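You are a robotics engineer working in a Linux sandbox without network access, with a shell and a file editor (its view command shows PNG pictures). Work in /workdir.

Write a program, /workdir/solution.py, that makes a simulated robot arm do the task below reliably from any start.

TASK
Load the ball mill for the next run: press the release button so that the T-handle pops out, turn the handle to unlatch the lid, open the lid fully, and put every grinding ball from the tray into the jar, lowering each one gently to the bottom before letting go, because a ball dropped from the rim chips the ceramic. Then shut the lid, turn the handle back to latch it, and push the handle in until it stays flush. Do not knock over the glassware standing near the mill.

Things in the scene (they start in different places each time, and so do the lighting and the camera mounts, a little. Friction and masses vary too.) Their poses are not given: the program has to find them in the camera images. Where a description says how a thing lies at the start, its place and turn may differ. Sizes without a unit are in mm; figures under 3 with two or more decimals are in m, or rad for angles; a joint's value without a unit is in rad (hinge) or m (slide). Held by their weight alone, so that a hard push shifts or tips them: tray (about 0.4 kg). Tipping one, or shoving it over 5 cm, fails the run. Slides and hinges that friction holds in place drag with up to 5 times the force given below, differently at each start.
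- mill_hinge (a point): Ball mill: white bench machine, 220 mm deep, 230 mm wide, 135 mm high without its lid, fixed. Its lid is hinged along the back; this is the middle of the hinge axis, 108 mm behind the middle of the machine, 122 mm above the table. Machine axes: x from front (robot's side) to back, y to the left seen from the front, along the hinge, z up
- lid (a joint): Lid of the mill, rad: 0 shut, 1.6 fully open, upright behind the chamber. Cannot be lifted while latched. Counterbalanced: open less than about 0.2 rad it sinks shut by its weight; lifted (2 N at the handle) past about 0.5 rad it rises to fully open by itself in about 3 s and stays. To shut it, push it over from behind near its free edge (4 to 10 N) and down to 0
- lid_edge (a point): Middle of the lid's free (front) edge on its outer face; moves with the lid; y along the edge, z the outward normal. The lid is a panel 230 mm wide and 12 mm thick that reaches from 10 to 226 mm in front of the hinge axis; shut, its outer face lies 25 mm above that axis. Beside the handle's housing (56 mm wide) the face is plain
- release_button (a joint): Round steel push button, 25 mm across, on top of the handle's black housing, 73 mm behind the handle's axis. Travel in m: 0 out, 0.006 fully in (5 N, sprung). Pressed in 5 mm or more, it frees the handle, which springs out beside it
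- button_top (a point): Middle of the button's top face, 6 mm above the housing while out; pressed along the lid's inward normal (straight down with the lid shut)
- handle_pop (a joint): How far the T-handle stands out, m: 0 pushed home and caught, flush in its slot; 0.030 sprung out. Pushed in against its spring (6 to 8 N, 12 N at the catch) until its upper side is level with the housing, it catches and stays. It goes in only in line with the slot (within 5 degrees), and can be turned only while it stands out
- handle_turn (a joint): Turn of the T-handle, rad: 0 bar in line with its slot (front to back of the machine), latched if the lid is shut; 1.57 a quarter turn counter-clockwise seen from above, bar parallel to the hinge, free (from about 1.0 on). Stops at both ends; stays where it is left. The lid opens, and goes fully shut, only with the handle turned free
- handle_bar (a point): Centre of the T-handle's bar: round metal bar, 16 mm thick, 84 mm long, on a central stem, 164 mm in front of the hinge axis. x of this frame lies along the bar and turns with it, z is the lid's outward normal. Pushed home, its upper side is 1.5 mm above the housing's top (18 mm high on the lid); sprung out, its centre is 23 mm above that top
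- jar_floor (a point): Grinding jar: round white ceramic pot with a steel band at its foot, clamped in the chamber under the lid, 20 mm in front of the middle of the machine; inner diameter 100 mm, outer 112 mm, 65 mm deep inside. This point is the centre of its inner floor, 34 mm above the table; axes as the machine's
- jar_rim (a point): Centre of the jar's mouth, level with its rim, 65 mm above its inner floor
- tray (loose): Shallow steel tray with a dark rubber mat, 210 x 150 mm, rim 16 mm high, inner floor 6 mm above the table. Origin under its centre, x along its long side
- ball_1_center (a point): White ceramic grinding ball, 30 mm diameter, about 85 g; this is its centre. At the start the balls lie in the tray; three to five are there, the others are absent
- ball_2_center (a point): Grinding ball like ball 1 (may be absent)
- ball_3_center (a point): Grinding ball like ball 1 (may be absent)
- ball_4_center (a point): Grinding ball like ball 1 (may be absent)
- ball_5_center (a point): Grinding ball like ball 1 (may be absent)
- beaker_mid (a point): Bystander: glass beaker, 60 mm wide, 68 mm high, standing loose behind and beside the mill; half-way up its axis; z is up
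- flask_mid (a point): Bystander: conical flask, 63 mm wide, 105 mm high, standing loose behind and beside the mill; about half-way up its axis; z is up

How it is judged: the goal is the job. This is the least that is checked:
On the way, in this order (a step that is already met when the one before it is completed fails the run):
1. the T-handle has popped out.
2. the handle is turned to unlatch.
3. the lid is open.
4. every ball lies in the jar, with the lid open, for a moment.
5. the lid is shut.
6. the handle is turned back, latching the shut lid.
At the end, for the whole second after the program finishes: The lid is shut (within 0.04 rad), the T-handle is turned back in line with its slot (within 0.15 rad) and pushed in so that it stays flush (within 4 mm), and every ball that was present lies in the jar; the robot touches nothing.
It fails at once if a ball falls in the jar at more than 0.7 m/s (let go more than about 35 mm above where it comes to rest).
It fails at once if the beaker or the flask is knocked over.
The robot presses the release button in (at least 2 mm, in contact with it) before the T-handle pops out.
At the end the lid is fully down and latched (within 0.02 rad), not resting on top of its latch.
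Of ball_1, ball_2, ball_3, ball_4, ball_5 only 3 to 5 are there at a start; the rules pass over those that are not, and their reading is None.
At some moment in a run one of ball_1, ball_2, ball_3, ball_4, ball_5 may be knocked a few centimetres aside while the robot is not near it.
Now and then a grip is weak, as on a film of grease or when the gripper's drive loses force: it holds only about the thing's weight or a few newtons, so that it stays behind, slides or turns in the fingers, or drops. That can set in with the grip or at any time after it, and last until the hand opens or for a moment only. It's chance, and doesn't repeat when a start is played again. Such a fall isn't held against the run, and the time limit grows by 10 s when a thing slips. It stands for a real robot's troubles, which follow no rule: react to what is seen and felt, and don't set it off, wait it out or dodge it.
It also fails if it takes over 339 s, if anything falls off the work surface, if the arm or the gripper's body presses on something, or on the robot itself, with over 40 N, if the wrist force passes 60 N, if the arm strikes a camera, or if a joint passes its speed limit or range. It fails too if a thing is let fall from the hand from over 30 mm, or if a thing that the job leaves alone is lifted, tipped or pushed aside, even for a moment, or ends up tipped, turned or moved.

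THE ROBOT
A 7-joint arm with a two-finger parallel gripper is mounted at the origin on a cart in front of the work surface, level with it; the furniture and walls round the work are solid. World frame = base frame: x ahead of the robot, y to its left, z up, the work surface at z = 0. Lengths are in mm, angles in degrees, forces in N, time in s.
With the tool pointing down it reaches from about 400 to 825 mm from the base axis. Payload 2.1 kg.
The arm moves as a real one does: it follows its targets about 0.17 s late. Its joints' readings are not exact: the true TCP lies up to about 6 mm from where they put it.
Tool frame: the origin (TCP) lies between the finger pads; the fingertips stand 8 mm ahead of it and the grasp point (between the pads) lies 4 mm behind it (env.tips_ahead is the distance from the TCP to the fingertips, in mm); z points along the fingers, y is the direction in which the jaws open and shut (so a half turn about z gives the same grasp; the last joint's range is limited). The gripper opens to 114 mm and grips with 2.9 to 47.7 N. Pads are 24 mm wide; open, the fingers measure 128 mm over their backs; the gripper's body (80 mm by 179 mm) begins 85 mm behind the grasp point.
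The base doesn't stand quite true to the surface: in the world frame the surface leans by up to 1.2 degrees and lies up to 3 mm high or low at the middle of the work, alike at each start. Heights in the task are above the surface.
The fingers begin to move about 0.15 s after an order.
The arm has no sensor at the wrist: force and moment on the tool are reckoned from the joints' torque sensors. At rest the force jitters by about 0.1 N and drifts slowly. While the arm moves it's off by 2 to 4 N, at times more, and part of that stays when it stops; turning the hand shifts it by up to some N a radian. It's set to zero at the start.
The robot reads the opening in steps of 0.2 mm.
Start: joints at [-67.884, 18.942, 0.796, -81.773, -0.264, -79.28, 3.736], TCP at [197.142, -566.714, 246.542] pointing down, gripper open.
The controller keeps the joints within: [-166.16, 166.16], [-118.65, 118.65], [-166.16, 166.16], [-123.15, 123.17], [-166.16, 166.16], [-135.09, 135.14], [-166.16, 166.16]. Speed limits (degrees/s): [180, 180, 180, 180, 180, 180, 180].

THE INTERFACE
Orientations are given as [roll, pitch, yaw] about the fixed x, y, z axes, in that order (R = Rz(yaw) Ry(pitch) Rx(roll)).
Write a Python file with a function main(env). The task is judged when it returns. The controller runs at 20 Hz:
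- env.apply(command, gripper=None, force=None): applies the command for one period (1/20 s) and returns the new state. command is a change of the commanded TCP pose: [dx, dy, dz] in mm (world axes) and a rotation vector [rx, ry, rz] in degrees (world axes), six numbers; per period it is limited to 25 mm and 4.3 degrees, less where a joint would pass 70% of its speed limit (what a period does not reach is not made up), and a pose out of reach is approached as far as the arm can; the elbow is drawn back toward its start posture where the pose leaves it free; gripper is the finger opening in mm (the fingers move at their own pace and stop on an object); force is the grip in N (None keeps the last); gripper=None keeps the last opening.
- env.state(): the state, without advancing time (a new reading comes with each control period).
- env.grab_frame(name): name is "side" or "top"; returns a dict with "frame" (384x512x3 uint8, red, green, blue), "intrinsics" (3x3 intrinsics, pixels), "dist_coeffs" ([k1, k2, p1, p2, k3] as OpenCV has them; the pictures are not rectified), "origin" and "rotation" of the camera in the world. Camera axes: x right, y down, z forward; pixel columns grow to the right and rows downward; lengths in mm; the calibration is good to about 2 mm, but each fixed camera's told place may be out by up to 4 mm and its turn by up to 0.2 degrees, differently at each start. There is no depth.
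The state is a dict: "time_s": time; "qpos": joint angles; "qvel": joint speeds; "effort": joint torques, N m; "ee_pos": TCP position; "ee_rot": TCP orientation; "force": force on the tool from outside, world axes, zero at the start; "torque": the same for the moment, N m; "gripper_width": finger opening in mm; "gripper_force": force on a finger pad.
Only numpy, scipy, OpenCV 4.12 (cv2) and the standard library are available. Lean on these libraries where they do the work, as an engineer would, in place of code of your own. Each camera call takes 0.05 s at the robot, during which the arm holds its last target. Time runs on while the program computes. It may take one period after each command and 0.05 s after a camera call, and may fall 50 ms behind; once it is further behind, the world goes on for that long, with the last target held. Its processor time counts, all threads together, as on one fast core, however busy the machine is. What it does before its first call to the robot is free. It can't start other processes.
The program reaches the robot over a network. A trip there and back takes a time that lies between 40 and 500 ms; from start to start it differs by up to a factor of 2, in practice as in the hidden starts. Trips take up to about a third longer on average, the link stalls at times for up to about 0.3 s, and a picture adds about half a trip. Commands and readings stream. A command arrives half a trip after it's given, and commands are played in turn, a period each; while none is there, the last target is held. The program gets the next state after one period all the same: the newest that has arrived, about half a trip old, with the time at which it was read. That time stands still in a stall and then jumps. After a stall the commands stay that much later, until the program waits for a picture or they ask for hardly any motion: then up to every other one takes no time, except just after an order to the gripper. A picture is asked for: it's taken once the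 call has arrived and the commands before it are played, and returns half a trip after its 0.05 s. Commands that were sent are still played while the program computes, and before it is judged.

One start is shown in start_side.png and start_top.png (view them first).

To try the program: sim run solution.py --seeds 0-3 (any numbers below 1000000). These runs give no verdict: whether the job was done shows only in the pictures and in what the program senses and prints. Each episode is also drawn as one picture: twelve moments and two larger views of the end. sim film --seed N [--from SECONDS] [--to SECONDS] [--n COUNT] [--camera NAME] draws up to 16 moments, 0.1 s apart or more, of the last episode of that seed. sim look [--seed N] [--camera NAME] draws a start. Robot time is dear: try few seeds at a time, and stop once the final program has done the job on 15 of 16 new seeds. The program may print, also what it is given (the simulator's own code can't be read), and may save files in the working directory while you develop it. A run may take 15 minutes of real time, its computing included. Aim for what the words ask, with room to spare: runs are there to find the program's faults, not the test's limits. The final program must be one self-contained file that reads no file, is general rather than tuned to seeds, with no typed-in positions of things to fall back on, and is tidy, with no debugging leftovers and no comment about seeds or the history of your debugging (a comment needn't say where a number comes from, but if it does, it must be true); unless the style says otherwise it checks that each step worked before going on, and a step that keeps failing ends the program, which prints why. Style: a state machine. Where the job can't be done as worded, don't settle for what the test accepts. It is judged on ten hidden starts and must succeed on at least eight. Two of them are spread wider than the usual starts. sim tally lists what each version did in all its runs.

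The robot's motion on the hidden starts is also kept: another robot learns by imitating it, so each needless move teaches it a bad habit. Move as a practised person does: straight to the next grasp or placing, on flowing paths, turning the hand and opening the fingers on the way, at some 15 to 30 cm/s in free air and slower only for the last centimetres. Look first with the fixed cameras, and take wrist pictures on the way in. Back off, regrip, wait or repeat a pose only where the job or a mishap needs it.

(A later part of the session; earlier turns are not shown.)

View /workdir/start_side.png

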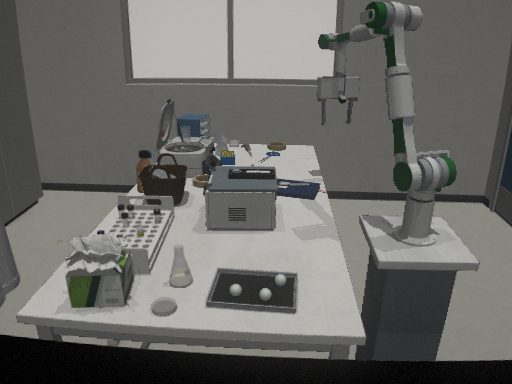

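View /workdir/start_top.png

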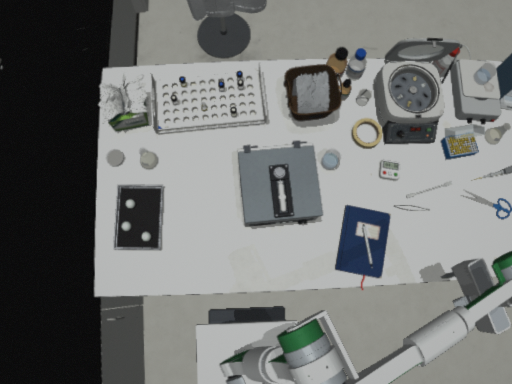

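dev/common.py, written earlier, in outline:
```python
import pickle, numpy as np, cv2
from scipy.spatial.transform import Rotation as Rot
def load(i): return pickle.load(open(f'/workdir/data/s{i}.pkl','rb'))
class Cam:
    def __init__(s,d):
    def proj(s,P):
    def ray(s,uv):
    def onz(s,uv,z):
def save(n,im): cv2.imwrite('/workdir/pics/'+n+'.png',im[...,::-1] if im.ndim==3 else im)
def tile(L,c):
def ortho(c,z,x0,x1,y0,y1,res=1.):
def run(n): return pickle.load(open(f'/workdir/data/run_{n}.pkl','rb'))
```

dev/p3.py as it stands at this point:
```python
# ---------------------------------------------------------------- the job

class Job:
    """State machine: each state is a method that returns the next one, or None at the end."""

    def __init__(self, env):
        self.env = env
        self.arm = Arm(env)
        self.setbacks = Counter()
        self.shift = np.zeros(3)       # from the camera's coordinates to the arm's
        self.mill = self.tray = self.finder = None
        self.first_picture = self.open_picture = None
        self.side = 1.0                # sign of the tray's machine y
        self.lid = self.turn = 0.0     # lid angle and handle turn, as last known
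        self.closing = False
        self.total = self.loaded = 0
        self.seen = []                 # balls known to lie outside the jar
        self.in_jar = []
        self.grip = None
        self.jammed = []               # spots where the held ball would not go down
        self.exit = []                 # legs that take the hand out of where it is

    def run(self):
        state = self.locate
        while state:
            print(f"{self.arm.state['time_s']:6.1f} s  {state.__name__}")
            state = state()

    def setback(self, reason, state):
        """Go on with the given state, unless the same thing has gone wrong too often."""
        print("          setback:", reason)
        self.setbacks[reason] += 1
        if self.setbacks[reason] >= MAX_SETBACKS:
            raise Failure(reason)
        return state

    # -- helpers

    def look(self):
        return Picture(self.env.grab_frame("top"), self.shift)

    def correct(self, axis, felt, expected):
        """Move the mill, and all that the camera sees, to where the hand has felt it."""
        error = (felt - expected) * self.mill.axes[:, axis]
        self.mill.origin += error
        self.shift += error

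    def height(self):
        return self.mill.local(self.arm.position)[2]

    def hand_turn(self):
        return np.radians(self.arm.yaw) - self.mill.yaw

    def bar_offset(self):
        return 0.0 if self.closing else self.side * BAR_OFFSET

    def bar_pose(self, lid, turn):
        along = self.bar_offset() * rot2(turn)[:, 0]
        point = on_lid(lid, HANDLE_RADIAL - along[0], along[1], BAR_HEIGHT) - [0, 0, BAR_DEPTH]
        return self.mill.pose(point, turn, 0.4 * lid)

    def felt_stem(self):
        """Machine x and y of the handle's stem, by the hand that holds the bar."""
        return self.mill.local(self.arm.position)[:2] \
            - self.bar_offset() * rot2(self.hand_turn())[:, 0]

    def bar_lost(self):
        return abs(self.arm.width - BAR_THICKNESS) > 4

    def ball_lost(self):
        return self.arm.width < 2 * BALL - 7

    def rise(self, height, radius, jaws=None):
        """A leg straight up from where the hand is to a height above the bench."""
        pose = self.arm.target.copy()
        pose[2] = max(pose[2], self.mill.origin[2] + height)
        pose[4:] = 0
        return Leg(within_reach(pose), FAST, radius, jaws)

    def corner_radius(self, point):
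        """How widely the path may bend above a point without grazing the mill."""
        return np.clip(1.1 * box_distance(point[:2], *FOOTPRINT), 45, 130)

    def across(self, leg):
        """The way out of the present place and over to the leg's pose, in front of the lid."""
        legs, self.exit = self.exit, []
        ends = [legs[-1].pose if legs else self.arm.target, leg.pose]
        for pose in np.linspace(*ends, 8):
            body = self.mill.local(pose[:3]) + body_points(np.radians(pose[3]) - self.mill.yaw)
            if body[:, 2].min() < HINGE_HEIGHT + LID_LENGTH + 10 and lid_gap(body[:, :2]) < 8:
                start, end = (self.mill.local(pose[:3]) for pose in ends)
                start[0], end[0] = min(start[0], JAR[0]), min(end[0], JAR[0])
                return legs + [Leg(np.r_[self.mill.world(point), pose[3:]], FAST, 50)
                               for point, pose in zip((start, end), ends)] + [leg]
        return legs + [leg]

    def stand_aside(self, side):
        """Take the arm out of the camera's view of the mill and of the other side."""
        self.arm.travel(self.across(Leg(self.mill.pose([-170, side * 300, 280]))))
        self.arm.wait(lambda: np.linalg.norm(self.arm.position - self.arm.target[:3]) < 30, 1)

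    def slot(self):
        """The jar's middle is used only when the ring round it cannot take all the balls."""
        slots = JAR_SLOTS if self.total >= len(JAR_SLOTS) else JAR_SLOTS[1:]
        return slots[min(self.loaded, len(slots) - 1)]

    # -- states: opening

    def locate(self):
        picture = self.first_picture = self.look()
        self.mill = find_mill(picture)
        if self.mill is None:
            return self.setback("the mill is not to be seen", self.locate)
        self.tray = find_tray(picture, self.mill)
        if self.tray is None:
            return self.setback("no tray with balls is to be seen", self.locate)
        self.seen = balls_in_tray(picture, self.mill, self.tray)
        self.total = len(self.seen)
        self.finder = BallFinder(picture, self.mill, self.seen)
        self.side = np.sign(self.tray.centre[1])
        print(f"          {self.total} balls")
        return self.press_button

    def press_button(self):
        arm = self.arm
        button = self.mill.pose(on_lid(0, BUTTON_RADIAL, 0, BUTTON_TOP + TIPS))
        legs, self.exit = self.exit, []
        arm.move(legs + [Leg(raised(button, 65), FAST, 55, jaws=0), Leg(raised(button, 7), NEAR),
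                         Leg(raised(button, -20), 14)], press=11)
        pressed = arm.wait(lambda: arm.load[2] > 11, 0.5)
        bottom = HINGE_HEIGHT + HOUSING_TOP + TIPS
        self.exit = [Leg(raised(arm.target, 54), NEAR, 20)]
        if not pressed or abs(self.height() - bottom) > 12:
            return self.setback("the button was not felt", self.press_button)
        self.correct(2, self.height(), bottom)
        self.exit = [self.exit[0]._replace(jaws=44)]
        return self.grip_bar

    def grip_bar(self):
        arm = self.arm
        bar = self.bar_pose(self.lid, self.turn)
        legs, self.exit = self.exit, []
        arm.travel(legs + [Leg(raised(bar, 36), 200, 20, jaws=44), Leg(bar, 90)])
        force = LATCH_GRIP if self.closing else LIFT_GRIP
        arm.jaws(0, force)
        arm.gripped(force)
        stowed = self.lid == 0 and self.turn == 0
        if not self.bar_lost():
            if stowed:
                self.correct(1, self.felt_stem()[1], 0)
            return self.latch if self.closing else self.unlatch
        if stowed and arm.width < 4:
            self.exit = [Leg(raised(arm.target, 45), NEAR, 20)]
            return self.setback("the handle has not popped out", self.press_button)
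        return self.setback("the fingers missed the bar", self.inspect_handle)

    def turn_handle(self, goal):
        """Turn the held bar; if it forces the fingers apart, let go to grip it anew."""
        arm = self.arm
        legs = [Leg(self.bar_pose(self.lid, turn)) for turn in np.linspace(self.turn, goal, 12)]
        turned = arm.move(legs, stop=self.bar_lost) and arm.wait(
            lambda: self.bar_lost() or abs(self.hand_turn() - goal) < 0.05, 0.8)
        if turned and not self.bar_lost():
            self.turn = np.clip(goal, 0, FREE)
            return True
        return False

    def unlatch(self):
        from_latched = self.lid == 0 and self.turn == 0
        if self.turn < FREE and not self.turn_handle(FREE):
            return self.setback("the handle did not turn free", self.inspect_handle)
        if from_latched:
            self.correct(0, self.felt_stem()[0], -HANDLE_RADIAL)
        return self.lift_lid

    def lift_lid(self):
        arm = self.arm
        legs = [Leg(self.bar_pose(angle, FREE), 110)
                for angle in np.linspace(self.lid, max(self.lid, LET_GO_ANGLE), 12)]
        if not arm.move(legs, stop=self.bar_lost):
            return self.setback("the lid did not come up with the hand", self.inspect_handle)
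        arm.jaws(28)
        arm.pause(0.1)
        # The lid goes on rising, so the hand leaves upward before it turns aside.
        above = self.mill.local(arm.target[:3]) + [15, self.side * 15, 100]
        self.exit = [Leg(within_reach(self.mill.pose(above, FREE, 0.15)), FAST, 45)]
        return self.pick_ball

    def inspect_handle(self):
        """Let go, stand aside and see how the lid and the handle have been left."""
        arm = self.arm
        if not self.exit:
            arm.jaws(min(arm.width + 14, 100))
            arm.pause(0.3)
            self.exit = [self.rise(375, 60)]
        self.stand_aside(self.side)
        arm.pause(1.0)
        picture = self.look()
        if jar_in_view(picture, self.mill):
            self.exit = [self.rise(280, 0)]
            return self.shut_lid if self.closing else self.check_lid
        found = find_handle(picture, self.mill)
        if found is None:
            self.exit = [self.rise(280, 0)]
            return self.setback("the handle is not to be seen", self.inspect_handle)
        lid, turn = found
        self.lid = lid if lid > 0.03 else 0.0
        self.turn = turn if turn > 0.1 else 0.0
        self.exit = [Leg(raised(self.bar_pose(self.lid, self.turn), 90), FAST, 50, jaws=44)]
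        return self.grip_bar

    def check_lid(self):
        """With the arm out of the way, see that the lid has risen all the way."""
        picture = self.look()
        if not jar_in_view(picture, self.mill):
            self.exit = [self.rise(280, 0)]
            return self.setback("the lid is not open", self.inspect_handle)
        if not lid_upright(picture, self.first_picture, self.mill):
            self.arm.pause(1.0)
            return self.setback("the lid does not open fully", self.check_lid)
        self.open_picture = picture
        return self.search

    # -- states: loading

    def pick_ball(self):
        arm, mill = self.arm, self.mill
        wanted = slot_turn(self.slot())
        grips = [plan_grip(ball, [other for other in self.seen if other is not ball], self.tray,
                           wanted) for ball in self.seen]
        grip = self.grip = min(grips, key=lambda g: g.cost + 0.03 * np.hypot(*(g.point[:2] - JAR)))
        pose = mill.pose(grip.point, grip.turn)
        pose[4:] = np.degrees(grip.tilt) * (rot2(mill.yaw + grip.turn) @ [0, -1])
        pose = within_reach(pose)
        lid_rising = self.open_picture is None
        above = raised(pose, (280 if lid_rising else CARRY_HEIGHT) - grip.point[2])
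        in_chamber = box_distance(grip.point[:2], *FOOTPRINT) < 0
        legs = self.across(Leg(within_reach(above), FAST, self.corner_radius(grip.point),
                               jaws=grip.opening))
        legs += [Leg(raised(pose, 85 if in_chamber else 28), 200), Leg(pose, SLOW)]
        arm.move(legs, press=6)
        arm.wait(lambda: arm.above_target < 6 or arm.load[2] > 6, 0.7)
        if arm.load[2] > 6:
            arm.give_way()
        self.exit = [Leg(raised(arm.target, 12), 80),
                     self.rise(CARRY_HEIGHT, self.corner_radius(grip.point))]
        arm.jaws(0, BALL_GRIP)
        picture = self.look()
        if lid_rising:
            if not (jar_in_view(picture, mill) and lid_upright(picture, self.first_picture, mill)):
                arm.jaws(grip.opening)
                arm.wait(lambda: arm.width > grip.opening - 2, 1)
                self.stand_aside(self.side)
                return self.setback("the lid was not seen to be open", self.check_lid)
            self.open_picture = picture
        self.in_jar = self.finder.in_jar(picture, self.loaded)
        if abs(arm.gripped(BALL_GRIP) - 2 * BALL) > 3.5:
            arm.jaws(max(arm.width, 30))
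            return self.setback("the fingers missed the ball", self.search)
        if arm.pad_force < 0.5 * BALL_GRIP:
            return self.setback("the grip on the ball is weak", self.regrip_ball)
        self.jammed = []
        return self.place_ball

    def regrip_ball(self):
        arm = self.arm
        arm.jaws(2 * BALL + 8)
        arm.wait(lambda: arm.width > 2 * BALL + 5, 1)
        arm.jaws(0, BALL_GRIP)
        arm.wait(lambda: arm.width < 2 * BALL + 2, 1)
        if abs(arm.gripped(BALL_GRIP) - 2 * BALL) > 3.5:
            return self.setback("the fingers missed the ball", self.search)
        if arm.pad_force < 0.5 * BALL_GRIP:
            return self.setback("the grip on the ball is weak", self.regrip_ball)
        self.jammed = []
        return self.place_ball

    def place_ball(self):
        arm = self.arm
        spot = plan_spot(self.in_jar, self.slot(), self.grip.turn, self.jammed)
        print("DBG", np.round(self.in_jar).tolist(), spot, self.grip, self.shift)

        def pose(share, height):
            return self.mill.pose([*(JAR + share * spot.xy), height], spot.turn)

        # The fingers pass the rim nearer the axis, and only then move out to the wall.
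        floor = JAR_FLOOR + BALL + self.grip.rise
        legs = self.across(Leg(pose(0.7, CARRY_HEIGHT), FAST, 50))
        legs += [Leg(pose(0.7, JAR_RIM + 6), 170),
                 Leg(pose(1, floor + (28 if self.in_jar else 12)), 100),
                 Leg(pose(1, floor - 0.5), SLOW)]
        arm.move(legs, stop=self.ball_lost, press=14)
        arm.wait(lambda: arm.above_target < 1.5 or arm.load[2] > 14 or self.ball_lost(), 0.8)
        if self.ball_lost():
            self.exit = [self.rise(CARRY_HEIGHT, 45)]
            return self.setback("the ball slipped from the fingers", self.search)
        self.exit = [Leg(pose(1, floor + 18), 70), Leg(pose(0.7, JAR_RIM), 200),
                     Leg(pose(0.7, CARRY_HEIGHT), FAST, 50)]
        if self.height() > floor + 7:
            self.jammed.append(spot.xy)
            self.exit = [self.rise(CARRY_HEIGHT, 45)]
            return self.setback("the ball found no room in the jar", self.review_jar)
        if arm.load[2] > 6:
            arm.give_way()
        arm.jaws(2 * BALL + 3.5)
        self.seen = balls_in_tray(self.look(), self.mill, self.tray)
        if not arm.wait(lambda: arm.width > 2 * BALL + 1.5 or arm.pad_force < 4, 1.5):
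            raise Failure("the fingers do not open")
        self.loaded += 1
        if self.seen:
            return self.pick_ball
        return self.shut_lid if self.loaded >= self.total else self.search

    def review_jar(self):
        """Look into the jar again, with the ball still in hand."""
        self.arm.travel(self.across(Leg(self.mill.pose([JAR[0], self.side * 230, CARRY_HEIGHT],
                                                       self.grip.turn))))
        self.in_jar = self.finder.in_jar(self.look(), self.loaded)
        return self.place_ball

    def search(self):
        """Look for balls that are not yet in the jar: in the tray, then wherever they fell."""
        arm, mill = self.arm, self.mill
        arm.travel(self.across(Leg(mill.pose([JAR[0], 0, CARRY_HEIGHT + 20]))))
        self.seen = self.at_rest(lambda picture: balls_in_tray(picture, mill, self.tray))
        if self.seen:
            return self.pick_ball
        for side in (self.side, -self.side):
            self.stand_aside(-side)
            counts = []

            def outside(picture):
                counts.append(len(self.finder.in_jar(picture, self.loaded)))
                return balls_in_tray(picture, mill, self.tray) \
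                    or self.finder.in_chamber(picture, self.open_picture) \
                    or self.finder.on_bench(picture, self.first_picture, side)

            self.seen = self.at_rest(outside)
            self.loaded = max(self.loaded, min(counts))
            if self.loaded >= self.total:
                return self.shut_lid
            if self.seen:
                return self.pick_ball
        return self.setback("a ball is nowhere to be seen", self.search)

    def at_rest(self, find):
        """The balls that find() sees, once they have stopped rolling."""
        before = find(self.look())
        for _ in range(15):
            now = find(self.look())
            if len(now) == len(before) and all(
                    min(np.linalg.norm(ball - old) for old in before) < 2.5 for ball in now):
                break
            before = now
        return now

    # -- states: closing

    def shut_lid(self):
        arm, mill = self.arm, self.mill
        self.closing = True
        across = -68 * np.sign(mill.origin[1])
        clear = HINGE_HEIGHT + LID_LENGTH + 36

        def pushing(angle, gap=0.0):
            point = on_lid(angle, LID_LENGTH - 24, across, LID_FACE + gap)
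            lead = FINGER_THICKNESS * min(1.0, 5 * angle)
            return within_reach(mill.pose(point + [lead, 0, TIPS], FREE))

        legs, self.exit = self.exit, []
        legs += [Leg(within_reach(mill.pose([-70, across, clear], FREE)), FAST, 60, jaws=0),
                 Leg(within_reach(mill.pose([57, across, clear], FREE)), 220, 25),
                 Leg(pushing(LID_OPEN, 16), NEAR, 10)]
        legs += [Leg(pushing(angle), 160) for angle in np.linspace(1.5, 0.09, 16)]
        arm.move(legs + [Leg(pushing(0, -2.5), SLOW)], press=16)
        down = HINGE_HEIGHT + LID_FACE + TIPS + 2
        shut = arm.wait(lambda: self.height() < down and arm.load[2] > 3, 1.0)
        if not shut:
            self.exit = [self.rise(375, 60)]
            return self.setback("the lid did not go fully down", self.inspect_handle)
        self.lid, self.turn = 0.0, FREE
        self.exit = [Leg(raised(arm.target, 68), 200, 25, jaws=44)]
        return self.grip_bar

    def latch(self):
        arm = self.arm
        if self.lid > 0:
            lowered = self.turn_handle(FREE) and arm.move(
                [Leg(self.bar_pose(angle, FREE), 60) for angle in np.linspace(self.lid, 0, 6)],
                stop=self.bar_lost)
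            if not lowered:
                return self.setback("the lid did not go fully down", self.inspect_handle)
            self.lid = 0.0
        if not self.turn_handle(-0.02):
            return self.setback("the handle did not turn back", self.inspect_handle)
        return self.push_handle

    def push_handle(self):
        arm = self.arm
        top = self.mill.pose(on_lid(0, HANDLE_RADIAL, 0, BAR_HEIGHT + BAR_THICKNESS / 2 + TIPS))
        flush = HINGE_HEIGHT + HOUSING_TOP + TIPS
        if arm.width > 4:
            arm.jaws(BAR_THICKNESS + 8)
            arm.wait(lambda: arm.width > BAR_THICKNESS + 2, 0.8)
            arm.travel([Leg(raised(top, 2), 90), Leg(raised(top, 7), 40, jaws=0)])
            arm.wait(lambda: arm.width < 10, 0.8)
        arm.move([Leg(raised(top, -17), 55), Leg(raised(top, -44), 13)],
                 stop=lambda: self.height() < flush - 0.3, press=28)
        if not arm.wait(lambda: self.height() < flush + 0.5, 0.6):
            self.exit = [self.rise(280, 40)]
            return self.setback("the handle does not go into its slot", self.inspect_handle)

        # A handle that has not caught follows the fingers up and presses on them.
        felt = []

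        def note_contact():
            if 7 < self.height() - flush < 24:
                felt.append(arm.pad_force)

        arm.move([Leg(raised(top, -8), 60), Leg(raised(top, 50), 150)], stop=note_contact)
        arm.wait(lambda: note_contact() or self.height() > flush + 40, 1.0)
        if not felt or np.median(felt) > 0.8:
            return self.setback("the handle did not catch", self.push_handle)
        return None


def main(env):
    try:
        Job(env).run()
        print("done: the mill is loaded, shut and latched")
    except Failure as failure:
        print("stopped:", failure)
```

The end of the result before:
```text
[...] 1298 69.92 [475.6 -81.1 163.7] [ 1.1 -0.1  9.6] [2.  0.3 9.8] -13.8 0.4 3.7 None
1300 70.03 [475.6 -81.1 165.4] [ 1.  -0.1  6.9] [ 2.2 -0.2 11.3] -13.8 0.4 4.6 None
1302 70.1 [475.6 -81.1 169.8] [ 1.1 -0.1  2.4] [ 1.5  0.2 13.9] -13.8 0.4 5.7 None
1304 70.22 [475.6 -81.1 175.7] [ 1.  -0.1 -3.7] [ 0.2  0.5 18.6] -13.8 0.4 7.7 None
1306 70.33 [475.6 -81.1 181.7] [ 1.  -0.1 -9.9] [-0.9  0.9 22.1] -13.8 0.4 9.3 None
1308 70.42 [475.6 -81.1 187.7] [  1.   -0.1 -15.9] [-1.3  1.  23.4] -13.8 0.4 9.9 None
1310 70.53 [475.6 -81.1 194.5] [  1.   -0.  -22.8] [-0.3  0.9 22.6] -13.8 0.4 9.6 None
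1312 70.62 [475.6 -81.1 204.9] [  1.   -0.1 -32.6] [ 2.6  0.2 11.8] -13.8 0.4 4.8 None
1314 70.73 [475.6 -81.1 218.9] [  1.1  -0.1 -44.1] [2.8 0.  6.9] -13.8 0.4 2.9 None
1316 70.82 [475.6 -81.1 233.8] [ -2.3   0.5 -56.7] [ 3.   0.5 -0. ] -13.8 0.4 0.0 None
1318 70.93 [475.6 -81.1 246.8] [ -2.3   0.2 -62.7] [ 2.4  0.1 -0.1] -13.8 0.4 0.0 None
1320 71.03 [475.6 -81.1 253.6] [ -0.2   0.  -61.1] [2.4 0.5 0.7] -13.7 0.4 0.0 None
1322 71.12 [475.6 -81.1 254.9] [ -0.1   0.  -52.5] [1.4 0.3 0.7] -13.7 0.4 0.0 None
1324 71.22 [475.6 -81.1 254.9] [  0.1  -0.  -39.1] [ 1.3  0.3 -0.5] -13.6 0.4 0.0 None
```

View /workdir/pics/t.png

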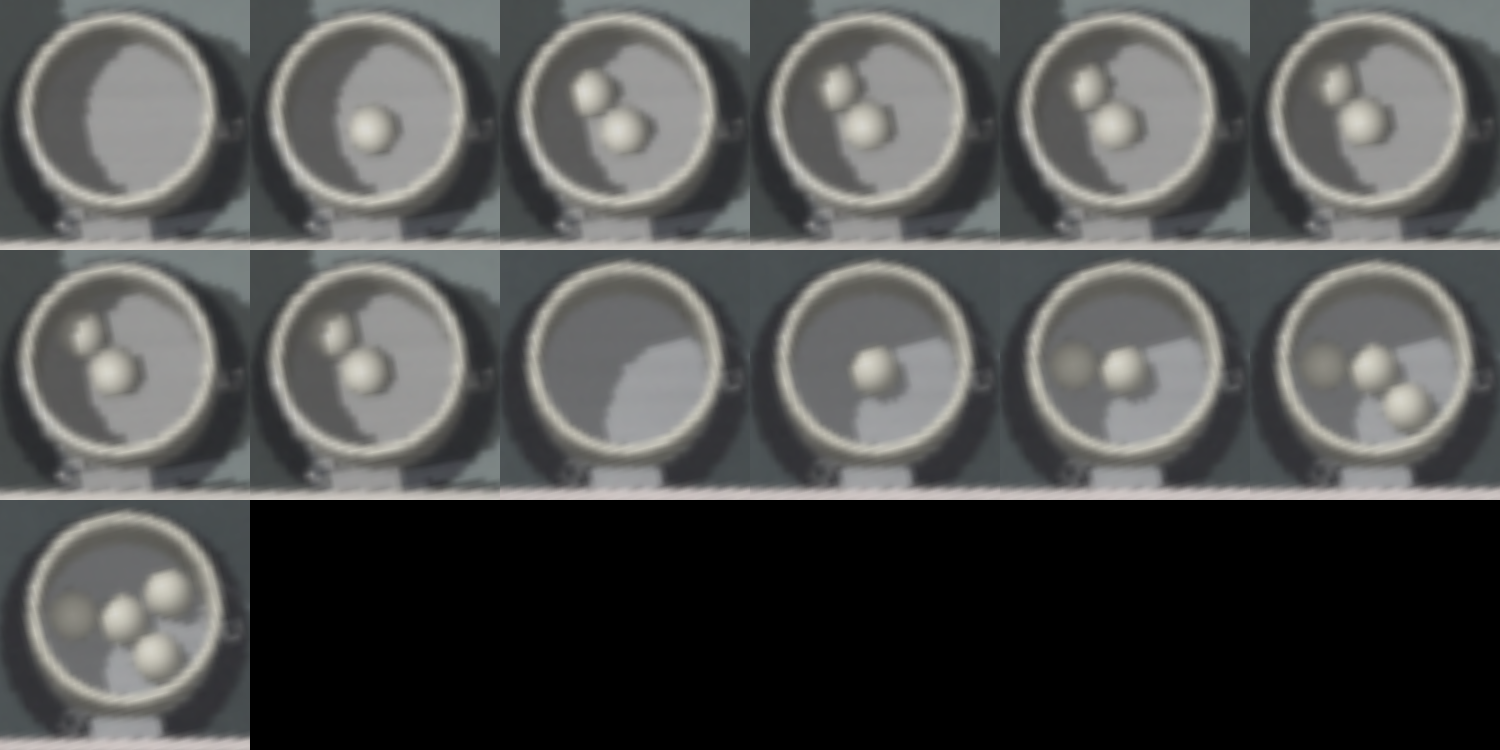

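```bash
cd /workdir/dev; python3 -c "
from common import *
L,P=run(18738826286);dump(L,31,33.9,1)
L,P=run(18721286155);dump(L,38.5,41,2);dump(L,3,6,2)
"
```

```text
572 31.59 [ 446.  -285.7   21.5] [-0.2  0.1 -0.6] [-1.   2.5  0.1] 33.0 42.6 0.0 None
573 31.62 [ 446.  -285.7   21.5] [-0.2  0.1 -0.6] [-0.8  2.6  0.3] 33.0 38.6 0.0 None
574 31.68 [ 446.  -285.7   21.5] [-0.2  0.1 -0.6] [-1.   2.6  0.7] 33.0 32.0 0.0 None
575 31.75 [ 446.  -285.7   21.5] [-0.3  0.2 -0.6] [-0.8  2.5  0.5] 33.0 29.0 18.0 None
576 31.8 [ 446.  -285.7   21.5] [-0.3  0.2 -0.6] [-0.8  2.8  0.4] 33.0 29.0 18.0 None
577 31.85 [ 446.  -285.7   22.3] [-0.3  0.2 -1.4] [-0.8  3.   0.4] 33.0 29.0 18.0 None
578 31.89 [ 446.  -285.7   23.8] [-0.3  0.2 -2.9] [-0.9  3.1  0.5] 33.0 29.2 13.4 None
579 31.96 [ 446.  -285.7   26.6] [-0.2  0.1 -5.8] [-1.2  3.   0.2] 33.0 29.6 2.3 None
580 31.99 [ 446.  -285.6   31.5] [ -0.1   0.1 -10.7] [-1.1  2.8  0.3] 33.0 29.6 2.0 None
581 32.04 [ 446.  -285.5   38.9] [ -0.2  -0.1 -18.3] [-1.3  2.8  0.5] 33.0 29.6 1.9 None
582 32.08 [ 446.  -285.2   48.9] [ -0.4  -0.3 -28.3] [-1.3  2.8 -0. ] 33.0 29.6 1.9 None
583 32.15 [ 446.2 -284.5   60.8] [ -0.5  -1.  -40.1] [-1.1  2.9 -0.3] 33.0 29.6 1.9 None
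584 32.2 [ 446.4 -283.3   73.8] [ -0.6  -2.3 -52.7] [-1.4  2.8 -0.3] 33.0 29.6 1.9 None
585 32.25 [ 446.9 -281.2   87.1] [ -1.   -4.4 -65. ] [-1.4  3.  -0.7] 33.0 29.6 1.9 None
586 32.3 [ 447.5 -278.2  100.1] [ -1.8  -7.4 -76.5] [-0.8  2.9 -1.5] 33.0 29.6 1.9 None
587 32.35 [ 448.4 -273.9  112.6] [ -3.  -11.5 -86.4] [-0.5  2.5 -1.6] 33.0 29.6 1.9 None
588 32.39 [ 449.6 -268.4  124.6] [ -5.2 -16.4 -94.4] [-2.3  2.3 -1.7] 33.0 28.8 1.8 None
589 32.45 [ 451.  -261.4  135.8] [ -7.8 -22.6 -97.6] [-2.6  2.6 -2.1] 33.0 26.3 17.0 None
590 32.48 [ 452.8 -253.1  145.9] [ -10.   -30.7 -103.3] [-2.4  2.4 -1.8] 33.0 26.3 17.0 None
591 32.48 [ 454.8 -243.5  154.7] [ -12.   -40.3 -112.2] [-2.4  2.4 -1.8] 33.0 26.3 17.0 None
592 32.61 [ 457.  -232.8  162.1] [-13.8 -51.  -90.4] [-1.8  1.9 -2. ] 32.7 26.3 17.0 None
593 32.65 [ 459.4 -221.2  168.1] [-15.6 -62.  -86.1] [-1.6  2.2 -2.1] 32.7 26.3 17.0 None
594 32.7 [ 462.  -209.   172.7] [-16.4 -71.7 -78.3] [-2.3  2.6 -2.1] 32.6 26.3 17.0 None
595 32.75 [ 464.6 -196.4  176.1] [-17.7 -80.7 -70. ] [-1.3  2.1 -0.6] 32.6 26.3 17.0 None
596 32.79 [ 467.3 -183.5  178.4] [-19.8 -90.  -63.3] [-0.3  2.1 -1.8] 32.6 26.3 17.0 None
597 32.84 [ 470.  -170.4  179.9] [-21.6 -97.5 -54.4] [-2.5  3.1 -1.2] 32.6 26.3 17.0 None
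598 32.91 [ 472.8 -157.2  180.7] [ -22.2 -101.1  -42. ] [-2.4  1.  -1.2] 32.6 26.3 17.0 None
599 32.96 [ 475.5 -144.   181.1] [ -22.9 -105.6  -33.5] [-2.8  2.  -1.4] 32.5 26.3 17.0 None
600 33.01 [ 478.3 -130.8  181.2] [ -23.4 -108.9  -25.8] [-1.1  1.6 -1.2] 32.5 26.3 17.0 None
601 33.05 [ 481.1 -117.6  181.2] [ -24.2 -113.1  -20.3] [-2.   1.7 -0.2] 32.5 26.3 17.0 None
602 33.09 [ 483.8 -104.4  181.3] [ -24.8 -116.8  -15.5] [-3.   1.8 -2.1] 32.5 26.3 17.0 None
603 33.15 [486.6 -91.2 181.3] [ -24.4 -116.    -9.6] [-2.1  0.8 -0.8] 32.5 26.3 17.0 None
604 33.2 [489.3 -78.  181.1] [ -24.2 -116.8   -5.3] [-1.8  0.7 -0.8] 32.4 26.3 17.0 None
605 33.25 [492.1 -64.8 180.6] [ -23.7 -117.3   -2. ] [-2.2  0.7 -0.7] 32.4 26.3 17.0 None
606 33.29 [494.8 -52.  179.2] [ -23.8 -119.4    0.8] [-1.1  2.2 -0.4] 32.3 26.3 17.0 None
607 33.35 [497.3 -39.9 176.3] [ -23.  -115.9    4.9] [-2.   1.8 -0.5] 32.3 26.3 17.0 None
608 33.38 [499.4 -29.5 171.8] [ -23.7 -119.7    9.8] [-2.5  1.5 -1.9] 32.3 26.3 17.0 None
609 33.42 [501.2 -21.3 165.7] [ -23.  -116.6   16.3] [-1.3  2.  -1.2] 32.3 26.3 17.0 None
610 33.5 [502.4 -15.5 158.6] [-19.3 -99.6  23.8] [-1.8  2.5 -0.4] 32.4 26.3 17.0 None
611 33.55 [503.1 -11.7 150.9] [-17.2 -90.1  31.6] [-2.4  1.6 -0.2] 32.4 26.3 17.0 None
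612 33.59 [503.6  -9.5 142.8] [-15.5 -81.5  39.6] [-1.8  1.7  0. ] 32.4 26.3 17.0 None
613 33.66 [503.8  -8.3 134.5] [-12.3 -65.2  47.2] [-1.7  0.9 -1.4] 32.4 26.3 17.0 None
614 33.71 [503.9  -7.8 126.1] [ -9.6 -53.1  54.9] [-1.5  1.2  0.9] 32.4 26.3 17.0 None
615 33.74 [503.7  -7.7 118.1] [ -7.6 -45.2  61.8] [-2.1  2.2  0.3] 32.4 26.3 17.0 None
616 33.8 [503.3  -7.8 110.8] [ -4.2 -32.3  65.4] [-1.2  2.2  0.1] 32.5 26.3 17.0 None
617 33.84 [502.6  -8.2 104.3] [ -1.6 -24.1  67.9] [-2.1  1.5 -0.4] 32.5 26.3 17.0 None
720 38.53 [526.4  42.9 238.2] [64.5 -8.8 67.3] [ 2.7 -7.2  8.1] 83.3 0.4 2.9 None
722 38.63 [518.6  43.9 224.3] [59.  -8.2 71.4] [ 1.6 -8.2  7.3] 83.3 0.4 2.8 None
724 38.74 [511.7  44.7 209.9] [52.3 -7.3 74. ] [ 2.5 -8.4  7. ] 83.2 0.4 2.6 None
726 38.84 [505.4  45.5 195.3] [46.3 -6.7 76.8] [ 2.1 -9.2  6.3] 83.1 0.4 2.4 None
728 38.94 [499.7  46.2 182.2] [40.8 -6.1 77.1] [ 1.9 -7.6  5.1] 83.1 0.4 2.1 None
730 39.04 [496.4  46.7 174.3] [34.3 -5.3 71.6] [ 1.8 -7.3  4.7] 83.2 0.4 2.0 None
732 39.14 [495.   46.8 170.5] [27.  -4.4 61.4] [ 0.4 -8.3  5.6] 83.2 0.4 1.8 None
734 39.24 [494.2  47.  167.8] [20.4 -3.5 49.5] [ 0.3 -7.8  4.8] 83.2 0.4 1.7 None
736 39.34 [493.3  47.1 164.9] [15.2 -2.9 37.8] [-0.4 -7.   4.3] 83.2 0.4 1.4 None
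738 39.44 [492.3  47.2 161.9] [11.6 -2.4 27.6] [ 1.5 -7.5  2.6] 83.2 0.4 1.0 None
740 39.54 [491.4  47.3 158.9] [ 9.3 -1.9 20.9] [ 2.4 -8.5  1.8] 83.4 0.4 0.5 None
742 39.64 [490.5  47.4 156.2] [ 6.6 -0.8 17.7] [ 1.6 -8.5  1.1] 83.5 0.4 0.3 None
744 39.73 [490.1  47.5 154.6] [ 5.3 -0.3 16. ] [ 1.3 -7.5  1.4] 83.6 0.4 0.2 None
746 39.84 [489.9  47.5 154.3] [ 4.1  0.1 13.1] [ 1.9 -6.8  1.2] 83.7 0.4 0.2 None
748 39.94 [489.9  47.5 154.3] [3.  0.3 9.7] [ 1.7 -7.8  1.9] 83.7 0.4 0.2 None
750 40.04 [489.9  47.5 154.3] [1.9 0.5 6.2] [ 1.5 -7.4  1.3] 83.7 0.4 0.2 None
752 40.13 [489.9  47.5 154.3] [0.9 0.7 3.4] [ 2.  -7.9  0.8] 83.7 0.4 0.1 None
754 40.24 [489.9  47.5 156.3] [0.6 0.8 0.4] [ 1.6 -7.7  6.7] 83.7 0.4 2.7 44
756 40.34 [489.9  47.5 166.3] [ 0.5  0.7 -9.7] [ 1.4 -7.5  8.3] 83.7 0.4 3.5 None
758 40.44 [490.   47.3 184.2] [  0.4   1.  -27.7] [ 1.6 -7.2  9.6] 83.7 0.4 4.0 None
760 40.54 [491.2  44.4 203. ] [ -0.8   3.8 -46.6] [ 1.6 -7.3 10.4] 83.7 0.4 4.4 None
762 40.64 [495.4  34.5 216.3] [ -4.9  13.7 -59.8] [ 1.7 -7.2 11. ] 83.7 0.4 4.6 None
764 40.74 [502.2  18.2 221.2] [-11.8  30.  -64.4] [ 3.1 -7.6  4.5] 83.8 1.4 1.5 None
766 40.84 [509.8   0.2 220.9] [-25.3  47.  -59.8] [ 1.4 -7.6 -0.6] 83.7 11.8 0.0 None
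768 40.94 [516.  -14.6 216.9] [-28.6  61.5 -40.8] [ 0.3 -7.9  0.1] 83.7 25.1 0.0 None
52 3.02 [588.9 -34.9 216.9] [-46.1 -59.4  27.4] [-2.2 -4.   0.7] -14.1 0.4 0.0 None
54 3.12 [591.3 -31.6 204.7] [-32.9 -41.5  37.1] [-2.4 -4.3  0.4] -11.5 0.4 0.0 None
56 3.22 [592.3 -30.3 193.2] [-20.7 -23.2  42.2] [-0.3 -3.4  1. ] -9.2 0.4 0.0 None
58 3.32 [592.6 -29.9 186.1] [-11.3  -8.9  39.5] [-2.5 -4.   1. ] -7.5 0.4 0.0 None
60 3.42 [592.6 -29.9 183.6] [-4.2 -2.6 31.5] [-2.5 -2.5 -0.3] -6.8 0.4 0.0 None
62 3.52 [592.6 -29.9 182.2] [-0.5 -0.7 21.8] [-1.9 -3.2  0.1] -6.5 0.4 0.0 None
64 3.62 [592.6 -29.9 180.8] [-0.1 -1.3 12.9] [-2.1 -3.7  0.6] -6.5 0.4 0.0 None
66 3.68 [592.6 -29.9 179.4] [-0.3 -3.1  9.7] [-1.5 -3.2  0.9] -6.7 0.4 0.0 None
68 3.82 [592.6 -29.9 178. ] [-0.4 -4.8  6.4] [-2.  -4.6  0.3] -6.8 0.4 0.0 None
70 3.92 [592.6 -29.9 176.6] [-0.1 -2.3  5.9] [-2.  -4.5  0.4] -6.6 0.4 0.0 None
72 4.02 [592.6 -29.9 175.2] [0.1 0.6 5.8] [-1.9 -4.2  1.1] -6.3 0.4 0.0 None
74 4.12 [592.6 -29.9 173.8] [0.3 1.7 6.3] [-1.7 -4.7  4.4] -6.1 0.4 1.7 None
76 4.21 [592.6 -29.9 172.8] [0.3 1.7 6.8] [-1.7 -4.6  6.7] -6.2 0.4 3.0 None
78 4.32 [592.6 -29.9 171.8] [0.3 1.6 5.3] [-1.8 -4.1  0.5] -6.2 0.4 0.0 None
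80 4.42 [592.6 -29.9 170.5] [0.3 1.6 5.4] [-1.4 -4.1  5.9] -6.2 0.4 2.0 None
82 4.51 [592.6 -29.9 169.6] [0.3 1.6 5.2] [-1.5 -2.6  6.2] -6.3 0.4 2.2 None
84 4.62 [592.6 -29.9 169. ] [0.2 1.6 5.2] [-1.1 -2.9 10.8] -6.3 0.4 4.4 None
86 4.72 [592.6 -29.9 170. ] [0.2 1.6 4.1] [-1.  -3.  15.1] -6.3 0.4 6.7 44
88 4.82 [592.6 -29.9 176.5] [ 0.2  1.6 -2.5] [-1.4 -2.6 16.7] -6.3 0.4 7.6 None
90 4.92 [592.6 -29.9 188.2] [  0.2   1.6 -14.2] [-2.3 -2.7 19. ] -6.3 0.4 8.6 None
92 5.0 [592.  -29.8 201.1] [  0.9   1.6 -27.1] [-2.5 -2.6 18.8] -6.3 0.4 8.5 None
94 5.12 [587.3 -29.3 212.8] [  5.4  -0.7 -38.4] [-1.3 -3.5  7.9] -6.2 4.1 3.5 None
96 5.22 [574.8 -27.9 219.3] [ 17.3  -8.  -42.2] [-0.8 -4.   3.6] -6.4 16.1 1.6 44
98 5.32 [559.3 -26.2 217.7] [ 29.7  -8.5 -33.3] [-1.  -4.8 -0.8] -6.7 29.6 0.0 None
100 5.41 [550.1 -25.2 210.6] [ 38.6  -2.1 -15.4] [-1.5 -3.4 -1. ] -6.3 40.8 0.0 None
102 5.51 [547.4 -24.9 202. ] [38.1  0.1  6.1] [-1.4 -4.4 -0.7] -6.0 43.7 0.0 None
104 5.6 [546.9 -24.8 193.4] [30.4 -1.3 23.2] [-0.1 -4.6  0.2] -6.2 43.9 0.0 None
106 5.72 [546.9 -24.8 187.4] [13.1 -0.9 29.1] [-1.  -3.8  1.1] -6.3 44.1 0.0 None
108 5.81 [546.9 -24.8 185.4] [ 5.9  1.  26. ] [-2.  -4.5  0.9] -6.2 44.1 0.0 None
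110 5.92 [546.9 -24.8 185.2] [ 1.8  0.8 17.1] [-1.6 -3.2  0.4] -6.3 44.1 0.0 0
```

```bash
cd /workdir/dev; python3 - <<'E'
s=open('p2.py').read()
s=s.replace("0.8 * (50 - opening) \\","0.15 * (50 - opening) ** 2 \\")
s=s.replace('''        allowed = (box_distance(xy, *FOOTPRINT) > 10) & (side * xy[..., 1] > -30) \\
            & (reach > 330) & (reach < 860)
''','''        behind_lid = (xy[..., 0] > 0) & (abs(xy[..., 1]) < 190)
        allowed = (box_distance(xy, *FOOTPRINT) > 10) & (side * xy[..., 1] > -30) \\
            & (reach > 330) & (reach < 860) & ~behind_lid
''')
open('p2.py','w').write(s)
s=open('p3.py').read()
def rep(a,b):
    global s
    assert s.count(a)==1,a
    s=s.replace(a,b)
rep('''        self.grip = None
''','''        self.grip = None
        self.held_width = 2 * BALL     # opening when the ball was gripped
''')
rep('''    def rise(self''','''    def ball_sag(self):
        """How much lower a ball hangs that has slid to the fingertips and let them close."""
        closed = self.held_width - self.arm.width
        return TIPS - self.grip.rise + 1.2 * closed if closed > 0.7 else 0.0

    def grip_pose(self):
        pose = self.mill.pose(self.grip.point, self.grip.turn)
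        pose[4:] = np.degrees(self.grip.tilt) * (rot2(self.mill.yaw + self.grip.turn) @ [0, -1])
        return within_reach(pose)

    def rise(self''')
rep('''        pose = mill.pose(grip.point, grip.turn)
        pose[4:] = np.degrees(grip.tilt) * (rot2(mill.yaw + grip.turn) @ [0, -1])
        pose = within_reach(pose)
''','''        pose = self.grip_pose()
''')
rep('''        self.exit = [Leg(raised(arm.target, 12), 80),
                     self.rise(CARRY_HEIGHT, self.corner_radius(grip.point))]
        arm.jaws(0, BALL_GRIP)
''','''        arm.jaws(0, BALL_GRIP)
''')
rep('''                self.stand_aside(self.side)
                return self.setback("the lid was not''','''                self.exit = [self.rise(280, 45)]
                self.stand_aside(self.side)
                return self.setback("the lid was not''')
a=s.index("        if abs(arm.gripped(BALL_GRIP)");b=s.index("    def place_ball")
s=s[:a]+'''        return self.check_grip

    def check_grip(self):
        arm = self.arm
        self.held_width = arm.gripped(BALL_GRIP)
        self.exit = [Leg(raised(arm.target, 12), 80),
                     self.rise(CARRY_HEIGHT, self.corner_radius(self.grip.point))]
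        if abs(self.held_width - 2 * BALL) > 3.5:
            arm.jaws(self.grip.opening)
            return self.setback("the fingers missed the ball", self.search)
        self.jammed = []
        return self.place_ball

    def regrip_ball(self):
        """Put a slipping ball back where it lay, and take it again."""
        arm = self.arm
        pose = self.grip_pose()
        if arm.target[2] > pose[2] + 26:
            arm.travel([Leg(np.r_[pose[:2], arm.target[2], pose[3:]], NEAR, 20),
                        Leg(raised(pose, 24), NEAR)])
        arm.move([Leg(pose, SLOW)], press=6, stop=lambda: self.ball_lost()
                 or arm.target[2] < pose[2] + self.ball_sag())
        arm.wait(lambda: arm.above_target < 2 or arm.load[2] > 6, 0.8)
        if self.ball_lost():
            self.exit = [self.rise(CARRY_HEIGHT, 45)]
            return self.setback("the ball slipped from the fingers", self.search)
        arm.jaws(self.grip.opening)
        arm.wait(lambda: arm.width > 2 * BALL + 4, 1)
        arm.move([Leg(pose, SLOW)], press=6)
        arm.jaws(0, BALL_GRIP)
        return self.check_grip

'''+s[b:]
a=s.index("        # The fingers pass the rim");b=s.index("        if arm.load[2] > 6:\n            arm.give_way()\n        arm.jaws(2 * BALL + 3.5)")
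s=s[:a]+'''        floor = JAR_FLOOR + BALL + self.grip.rise
        bottom = pose(1, floor)

        def slipping_early():
            gone, left = (np.linalg.norm((arm.target - end)[:2])
                          for end in (self.grip_pose(), bottom))
            return not self.jammed and gone < 0.8 * left \\
                and (arm.pad_force < 0.4 * BALL_GRIP or self.ball_sag() > 0)

        def down():
            return np.linalg.norm((arm.target - bottom)[:3]) < self.ball_sag()

        # The fingers pass the rim nearer the axis, and only then move out to the wall.
        legs = self.across(Leg(pose(0.7, CARRY_HEIGHT), FAST, 50))
        legs += [Leg(pose(0.7, JAR_RIM + 6), 170),
                 Leg(pose(1, floor + (28 if self.in_jar else 18)), 100),
                 Leg(raised(bottom, -0.5), SLOW)]
        arm.move(legs, stop=lambda: self.ball_lost() or slipping_early() or down(), press=14)
        if slipping_early() and not self.ball_lost():
            return self.setback("the grip on the ball is weak", self.regrip_ball)
        arm.wait(lambda: arm.above_target < 1.5 or arm.load[2] > 14 or self.ball_lost(), 0.8)
        if self.ball_lost():
            self.exit = [self.rise(CARRY_HEIGHT, 45)]
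            return self.setback("the ball slipped from the fingers", self.search)
        if self.height() > floor + self.ball_sag() + 8:
            self.jammed.append(spot.xy)
            self.exit = [self.rise(CARRY_HEIGHT, 45)]
            return self.setback("the ball found no room in the jar", self.review_jar)
        self.exit = [Leg(pose(1, floor + 22), 80), Leg(pose(0.7, JAR_RIM), 200),
                     Leg(pose(0.7, CARRY_HEIGHT), FAST, 50)]
'''+s[b:]
rep('''        """Turn the held bar; if it forces the fingers apart, let go to grip it anew."""''','''        """Turn the held bar; False if it stays behind and forces the fingers apart."""''')
rep('''        if turned and not self.bar_lost():
            self.turn = np.clip(goal, 0, FREE)
            return True
        return False
''','''        if turned and abs(arm.width - BAR_THICKNESS) < 1.2:
            self.turn = np.clip(goal, 0, FREE)
            return True
        self.turn = np.clip(self.hand_turn() - 0.2 * np.sign(goal - self.turn), 0.01, FREE - 0.01)
        return False

    def regrip_bar(self):
        arm = self.arm
        if arm.width < BAR_THICKNESS - 4:
            return self.inspect_handle
        arm.jaws(52)
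        arm.wait(lambda: arm.width > 40, 1)
        arm.move([Leg(self.bar_pose(self.lid, self.turn), 90)])
        return self.grip_bar
''')
rep('''"the handle did not turn free", self.inspect_handle''','''"the handle did not turn free", self.regrip_bar''')
rep('''"the handle did not turn back", self.inspect_handle''','''"the handle did not turn back", self.regrip_bar''')
rep('''    def grip_bar(self):
        arm = self.arm
        bar = self.bar_pose(self.lid, self.turn)
        legs, self.exit = self.exit, []
        arm.travel(legs + [Leg(raised(bar, 36), 200, 20, jaws=44), Leg(bar, 90)])
''','''    def reach_for_bar(self):
        bar = self.bar_pose(self.lid, self.turn)
        legs, self.exit = self.exit, []
        self.arm.travel(legs + [Leg(raised(bar, 36), 200, 20, jaws=44), Leg(bar, 90)])
        return self.grip_bar

    def grip_bar(self):
        arm = self.arm
''')
rep('''jaws=44)]
        return self.grip_bar

    def reach''','''jaws=44)]
        return self.reach_for_bar

    def reach''')
s=s.replace("jaws=44)]\n        return self.grip_bar","jaws=44)]\n        return self.reach_for_bar")
rep('''        from_latched = self.lid == 0 and self.turn == 0
''','')
rep("        if from_latched:\n","        if self.lid == 0:\n")
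rep('''        self.stand_aside(self.side)
        arm.pause(1.0)''','''        self.stand_aside(-self.side)
        arm.pause(1.0)''')
rep('''        self.open_picture = picture
        return self.search
''','''        self.open_picture = picture
        self.seen = balls_in_tray(picture, self.mill, self.tray)
        return self.pick_ball if self.seen else self.search
''')
rep('''print("DBG", np.round(self.in_jar).tolist(), spot, self.grip, self.shift)''','''print("DBG", np.round(self.in_jar).tolist(), spot.xy, np.round(spot[1:], 1), self.grip.point.round(), np.round(self.grip[2:], 2))''')
open('p3.py','w').write(s)
E
cat > inject.py <<'E'

# ---- development fault injection
_Job=Job
class Job(_Job):
    def run(s):
        s.n=Counter();s.cur=None;e=s.env;ap=e.apply;s.fired=set()
        def apply(c,gripper=None,force=None):
            if s.mill is not None:
                p=s.mill.local(s.arm.target[:3])
                for i,(name,k,cond,g,f) in enumerate(FAULTS):
                    if i not in s.fired and s.cur==name and s.n[name]==k and cond(p,s):
                        s.fired.add(i);print('INJECT',name,p.round());gripper,force=g,f
                        if g: s.reclose=6
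            if getattr(s,'reclose',0):
                s.reclose-=1
                if s.reclose==0: gripper=0
            return ap(c,gripper=gripper,force=force)
        e.apply=apply
        state=s.locate
        while state:
            s.cur=state.__name__;s.n[s.cur]+=1
            print(f"{s.arm.state['time_s']:6.1f} s  {s.cur}");state=state()
E
cat > fa.py <<'E'
FAULTS=[('unlatch',1,lambda p,s:s.arm.target[3]-np.degrees(s.mill.yaw)>10,None,2.9),
('lift_lid',1,lambda p,s:p[2]>205,30,None),
('place_ball',1,lambda p,s:abs(p[1])<225,36,None),
('place_ball',2,lambda p,s:p[2]>50,None,2.9),
('place_ball',4,lambda p,s:abs(p[1])<140,36,None),
('latch',1,lambda p,s:s.arm.target[3]-np.degrees(s.mill.yaw)<70,None,2.9)]
E
cat p1.py p2.py p3.py inject.py fa.py logwrap.py > r.py; cd ..; sim run dev/r.py --seeds 8
```

```text
seed 8: ran (102.42 s, 0.85 s of it while the program computed)
  peaks (forces smoothed over 0.04 s; joint_speed as a share of its limit): {'wrist_N': 22.58, 'joint_speed': 0.91}
  printed:
       0.0 s  locate
              3 balls
       0.0 s  press_button
       5.1 s  reach_for_bar
       6.3 s  grip_bar
       7.2 s  unlatch
    INJECT unlatch [-138.    5.  184.]
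              setback: the handle did not turn free
       8.1 s  regrip_bar
       9.4 s  grip_bar
      10.4 s  unlatch
      12.3 s  lift_lid
    INJECT lift_lid [-152.   27.  208.]
              setback: the lid did not come up with the hand
      13.3 s  inspect_handle
      16.8 s  reach_for_bar
      19.5 s  grip_bar
      20.3 s  unlatch
      20.3 s  lift_lid
      21.5 s  pick_ball
      25.5 s  check_grip
              setback: the fingers missed the ball
      26.5 s  search
      28.5 s  pick_ball
      32.5 s  check_grip
      33.1 s  place_ball
    DBG [] [19.5 19.5] [0.8 4.5] [-202.  387.   22.] [ 0.79  0.   50.    1.  ]
    INJECT place_ball [-162.  217.  179.]
              setback: the ball slipped from the fingers
      35.2 s  search
      36.1 s  pick_ball
      40.0 s  check_grip
      40.8 s  place_ball
    DBG [] [19.5 19.5] [0.8 4.5] [-273.  392.   22.] [ 0.79  0.   50.    1.  ]
    INJECT place_ball [-272.  391.   61.]
              setback: the grip on the ball is weak
      41.4 s  regrip_ball
      44.3 s  check_grip
      44.9 s  place_ball
    DBG [] [19.5 19.5] [0.8 4.5] [-273.  392.   22.] [ 0.79  0.   50.    1.  ]
      49.2 s  pick_ball
      52.9 s  check_grip
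      53.6 s  place_ball
    DBG [[18.0, 23.0]] [-19.5 -19.5] [0.8 4.5] [-306.  332.   22.] [ 0.52  0.   50.    1.  ]
    INJECT place_ball [-214.  138.  179.]
              setback: the ball slipped from the fingers
      55.8 s  search
      59.0 s  pick_ball
      64.0 s  check_grip
      64.7 s  place_ball
    DBG [[18.0, 23.0]] [-19.5 -19.5] [0.8 4.5] [-148.  252.   16.] [ 1.57  0.   50.    1.  ]
      68.8 s  search
      72.5 s  pick_ball
      77.1 s  check_grip
      77.8 s  place_ball
    DBG [[18.0, 23.0], [-24.0, -16.0]] [ 19.5 -19.5] [-0.8  4.5] [-140.  132.   16.] [-1.57  0.28 50.    1.  ]
      81.5 s  shut_lid
      87.9 s  reach_for_bar
      89.2 s  grip_bar
      89.9 s  latch
    INJECT latch [-164.   -0.  184.]
              setback: the handle did not turn back
      90.7 s  regrip_bar
      92.1 s  grip_bar
      93.1 s  latch
      94.9 s  push_handle
    done: the mill is loaded, shut and latched
    /workdir/data/run_18996013973.pkl
seed 8 drawn, picture: /workdir/pics/film_20_8.png
1 run
```

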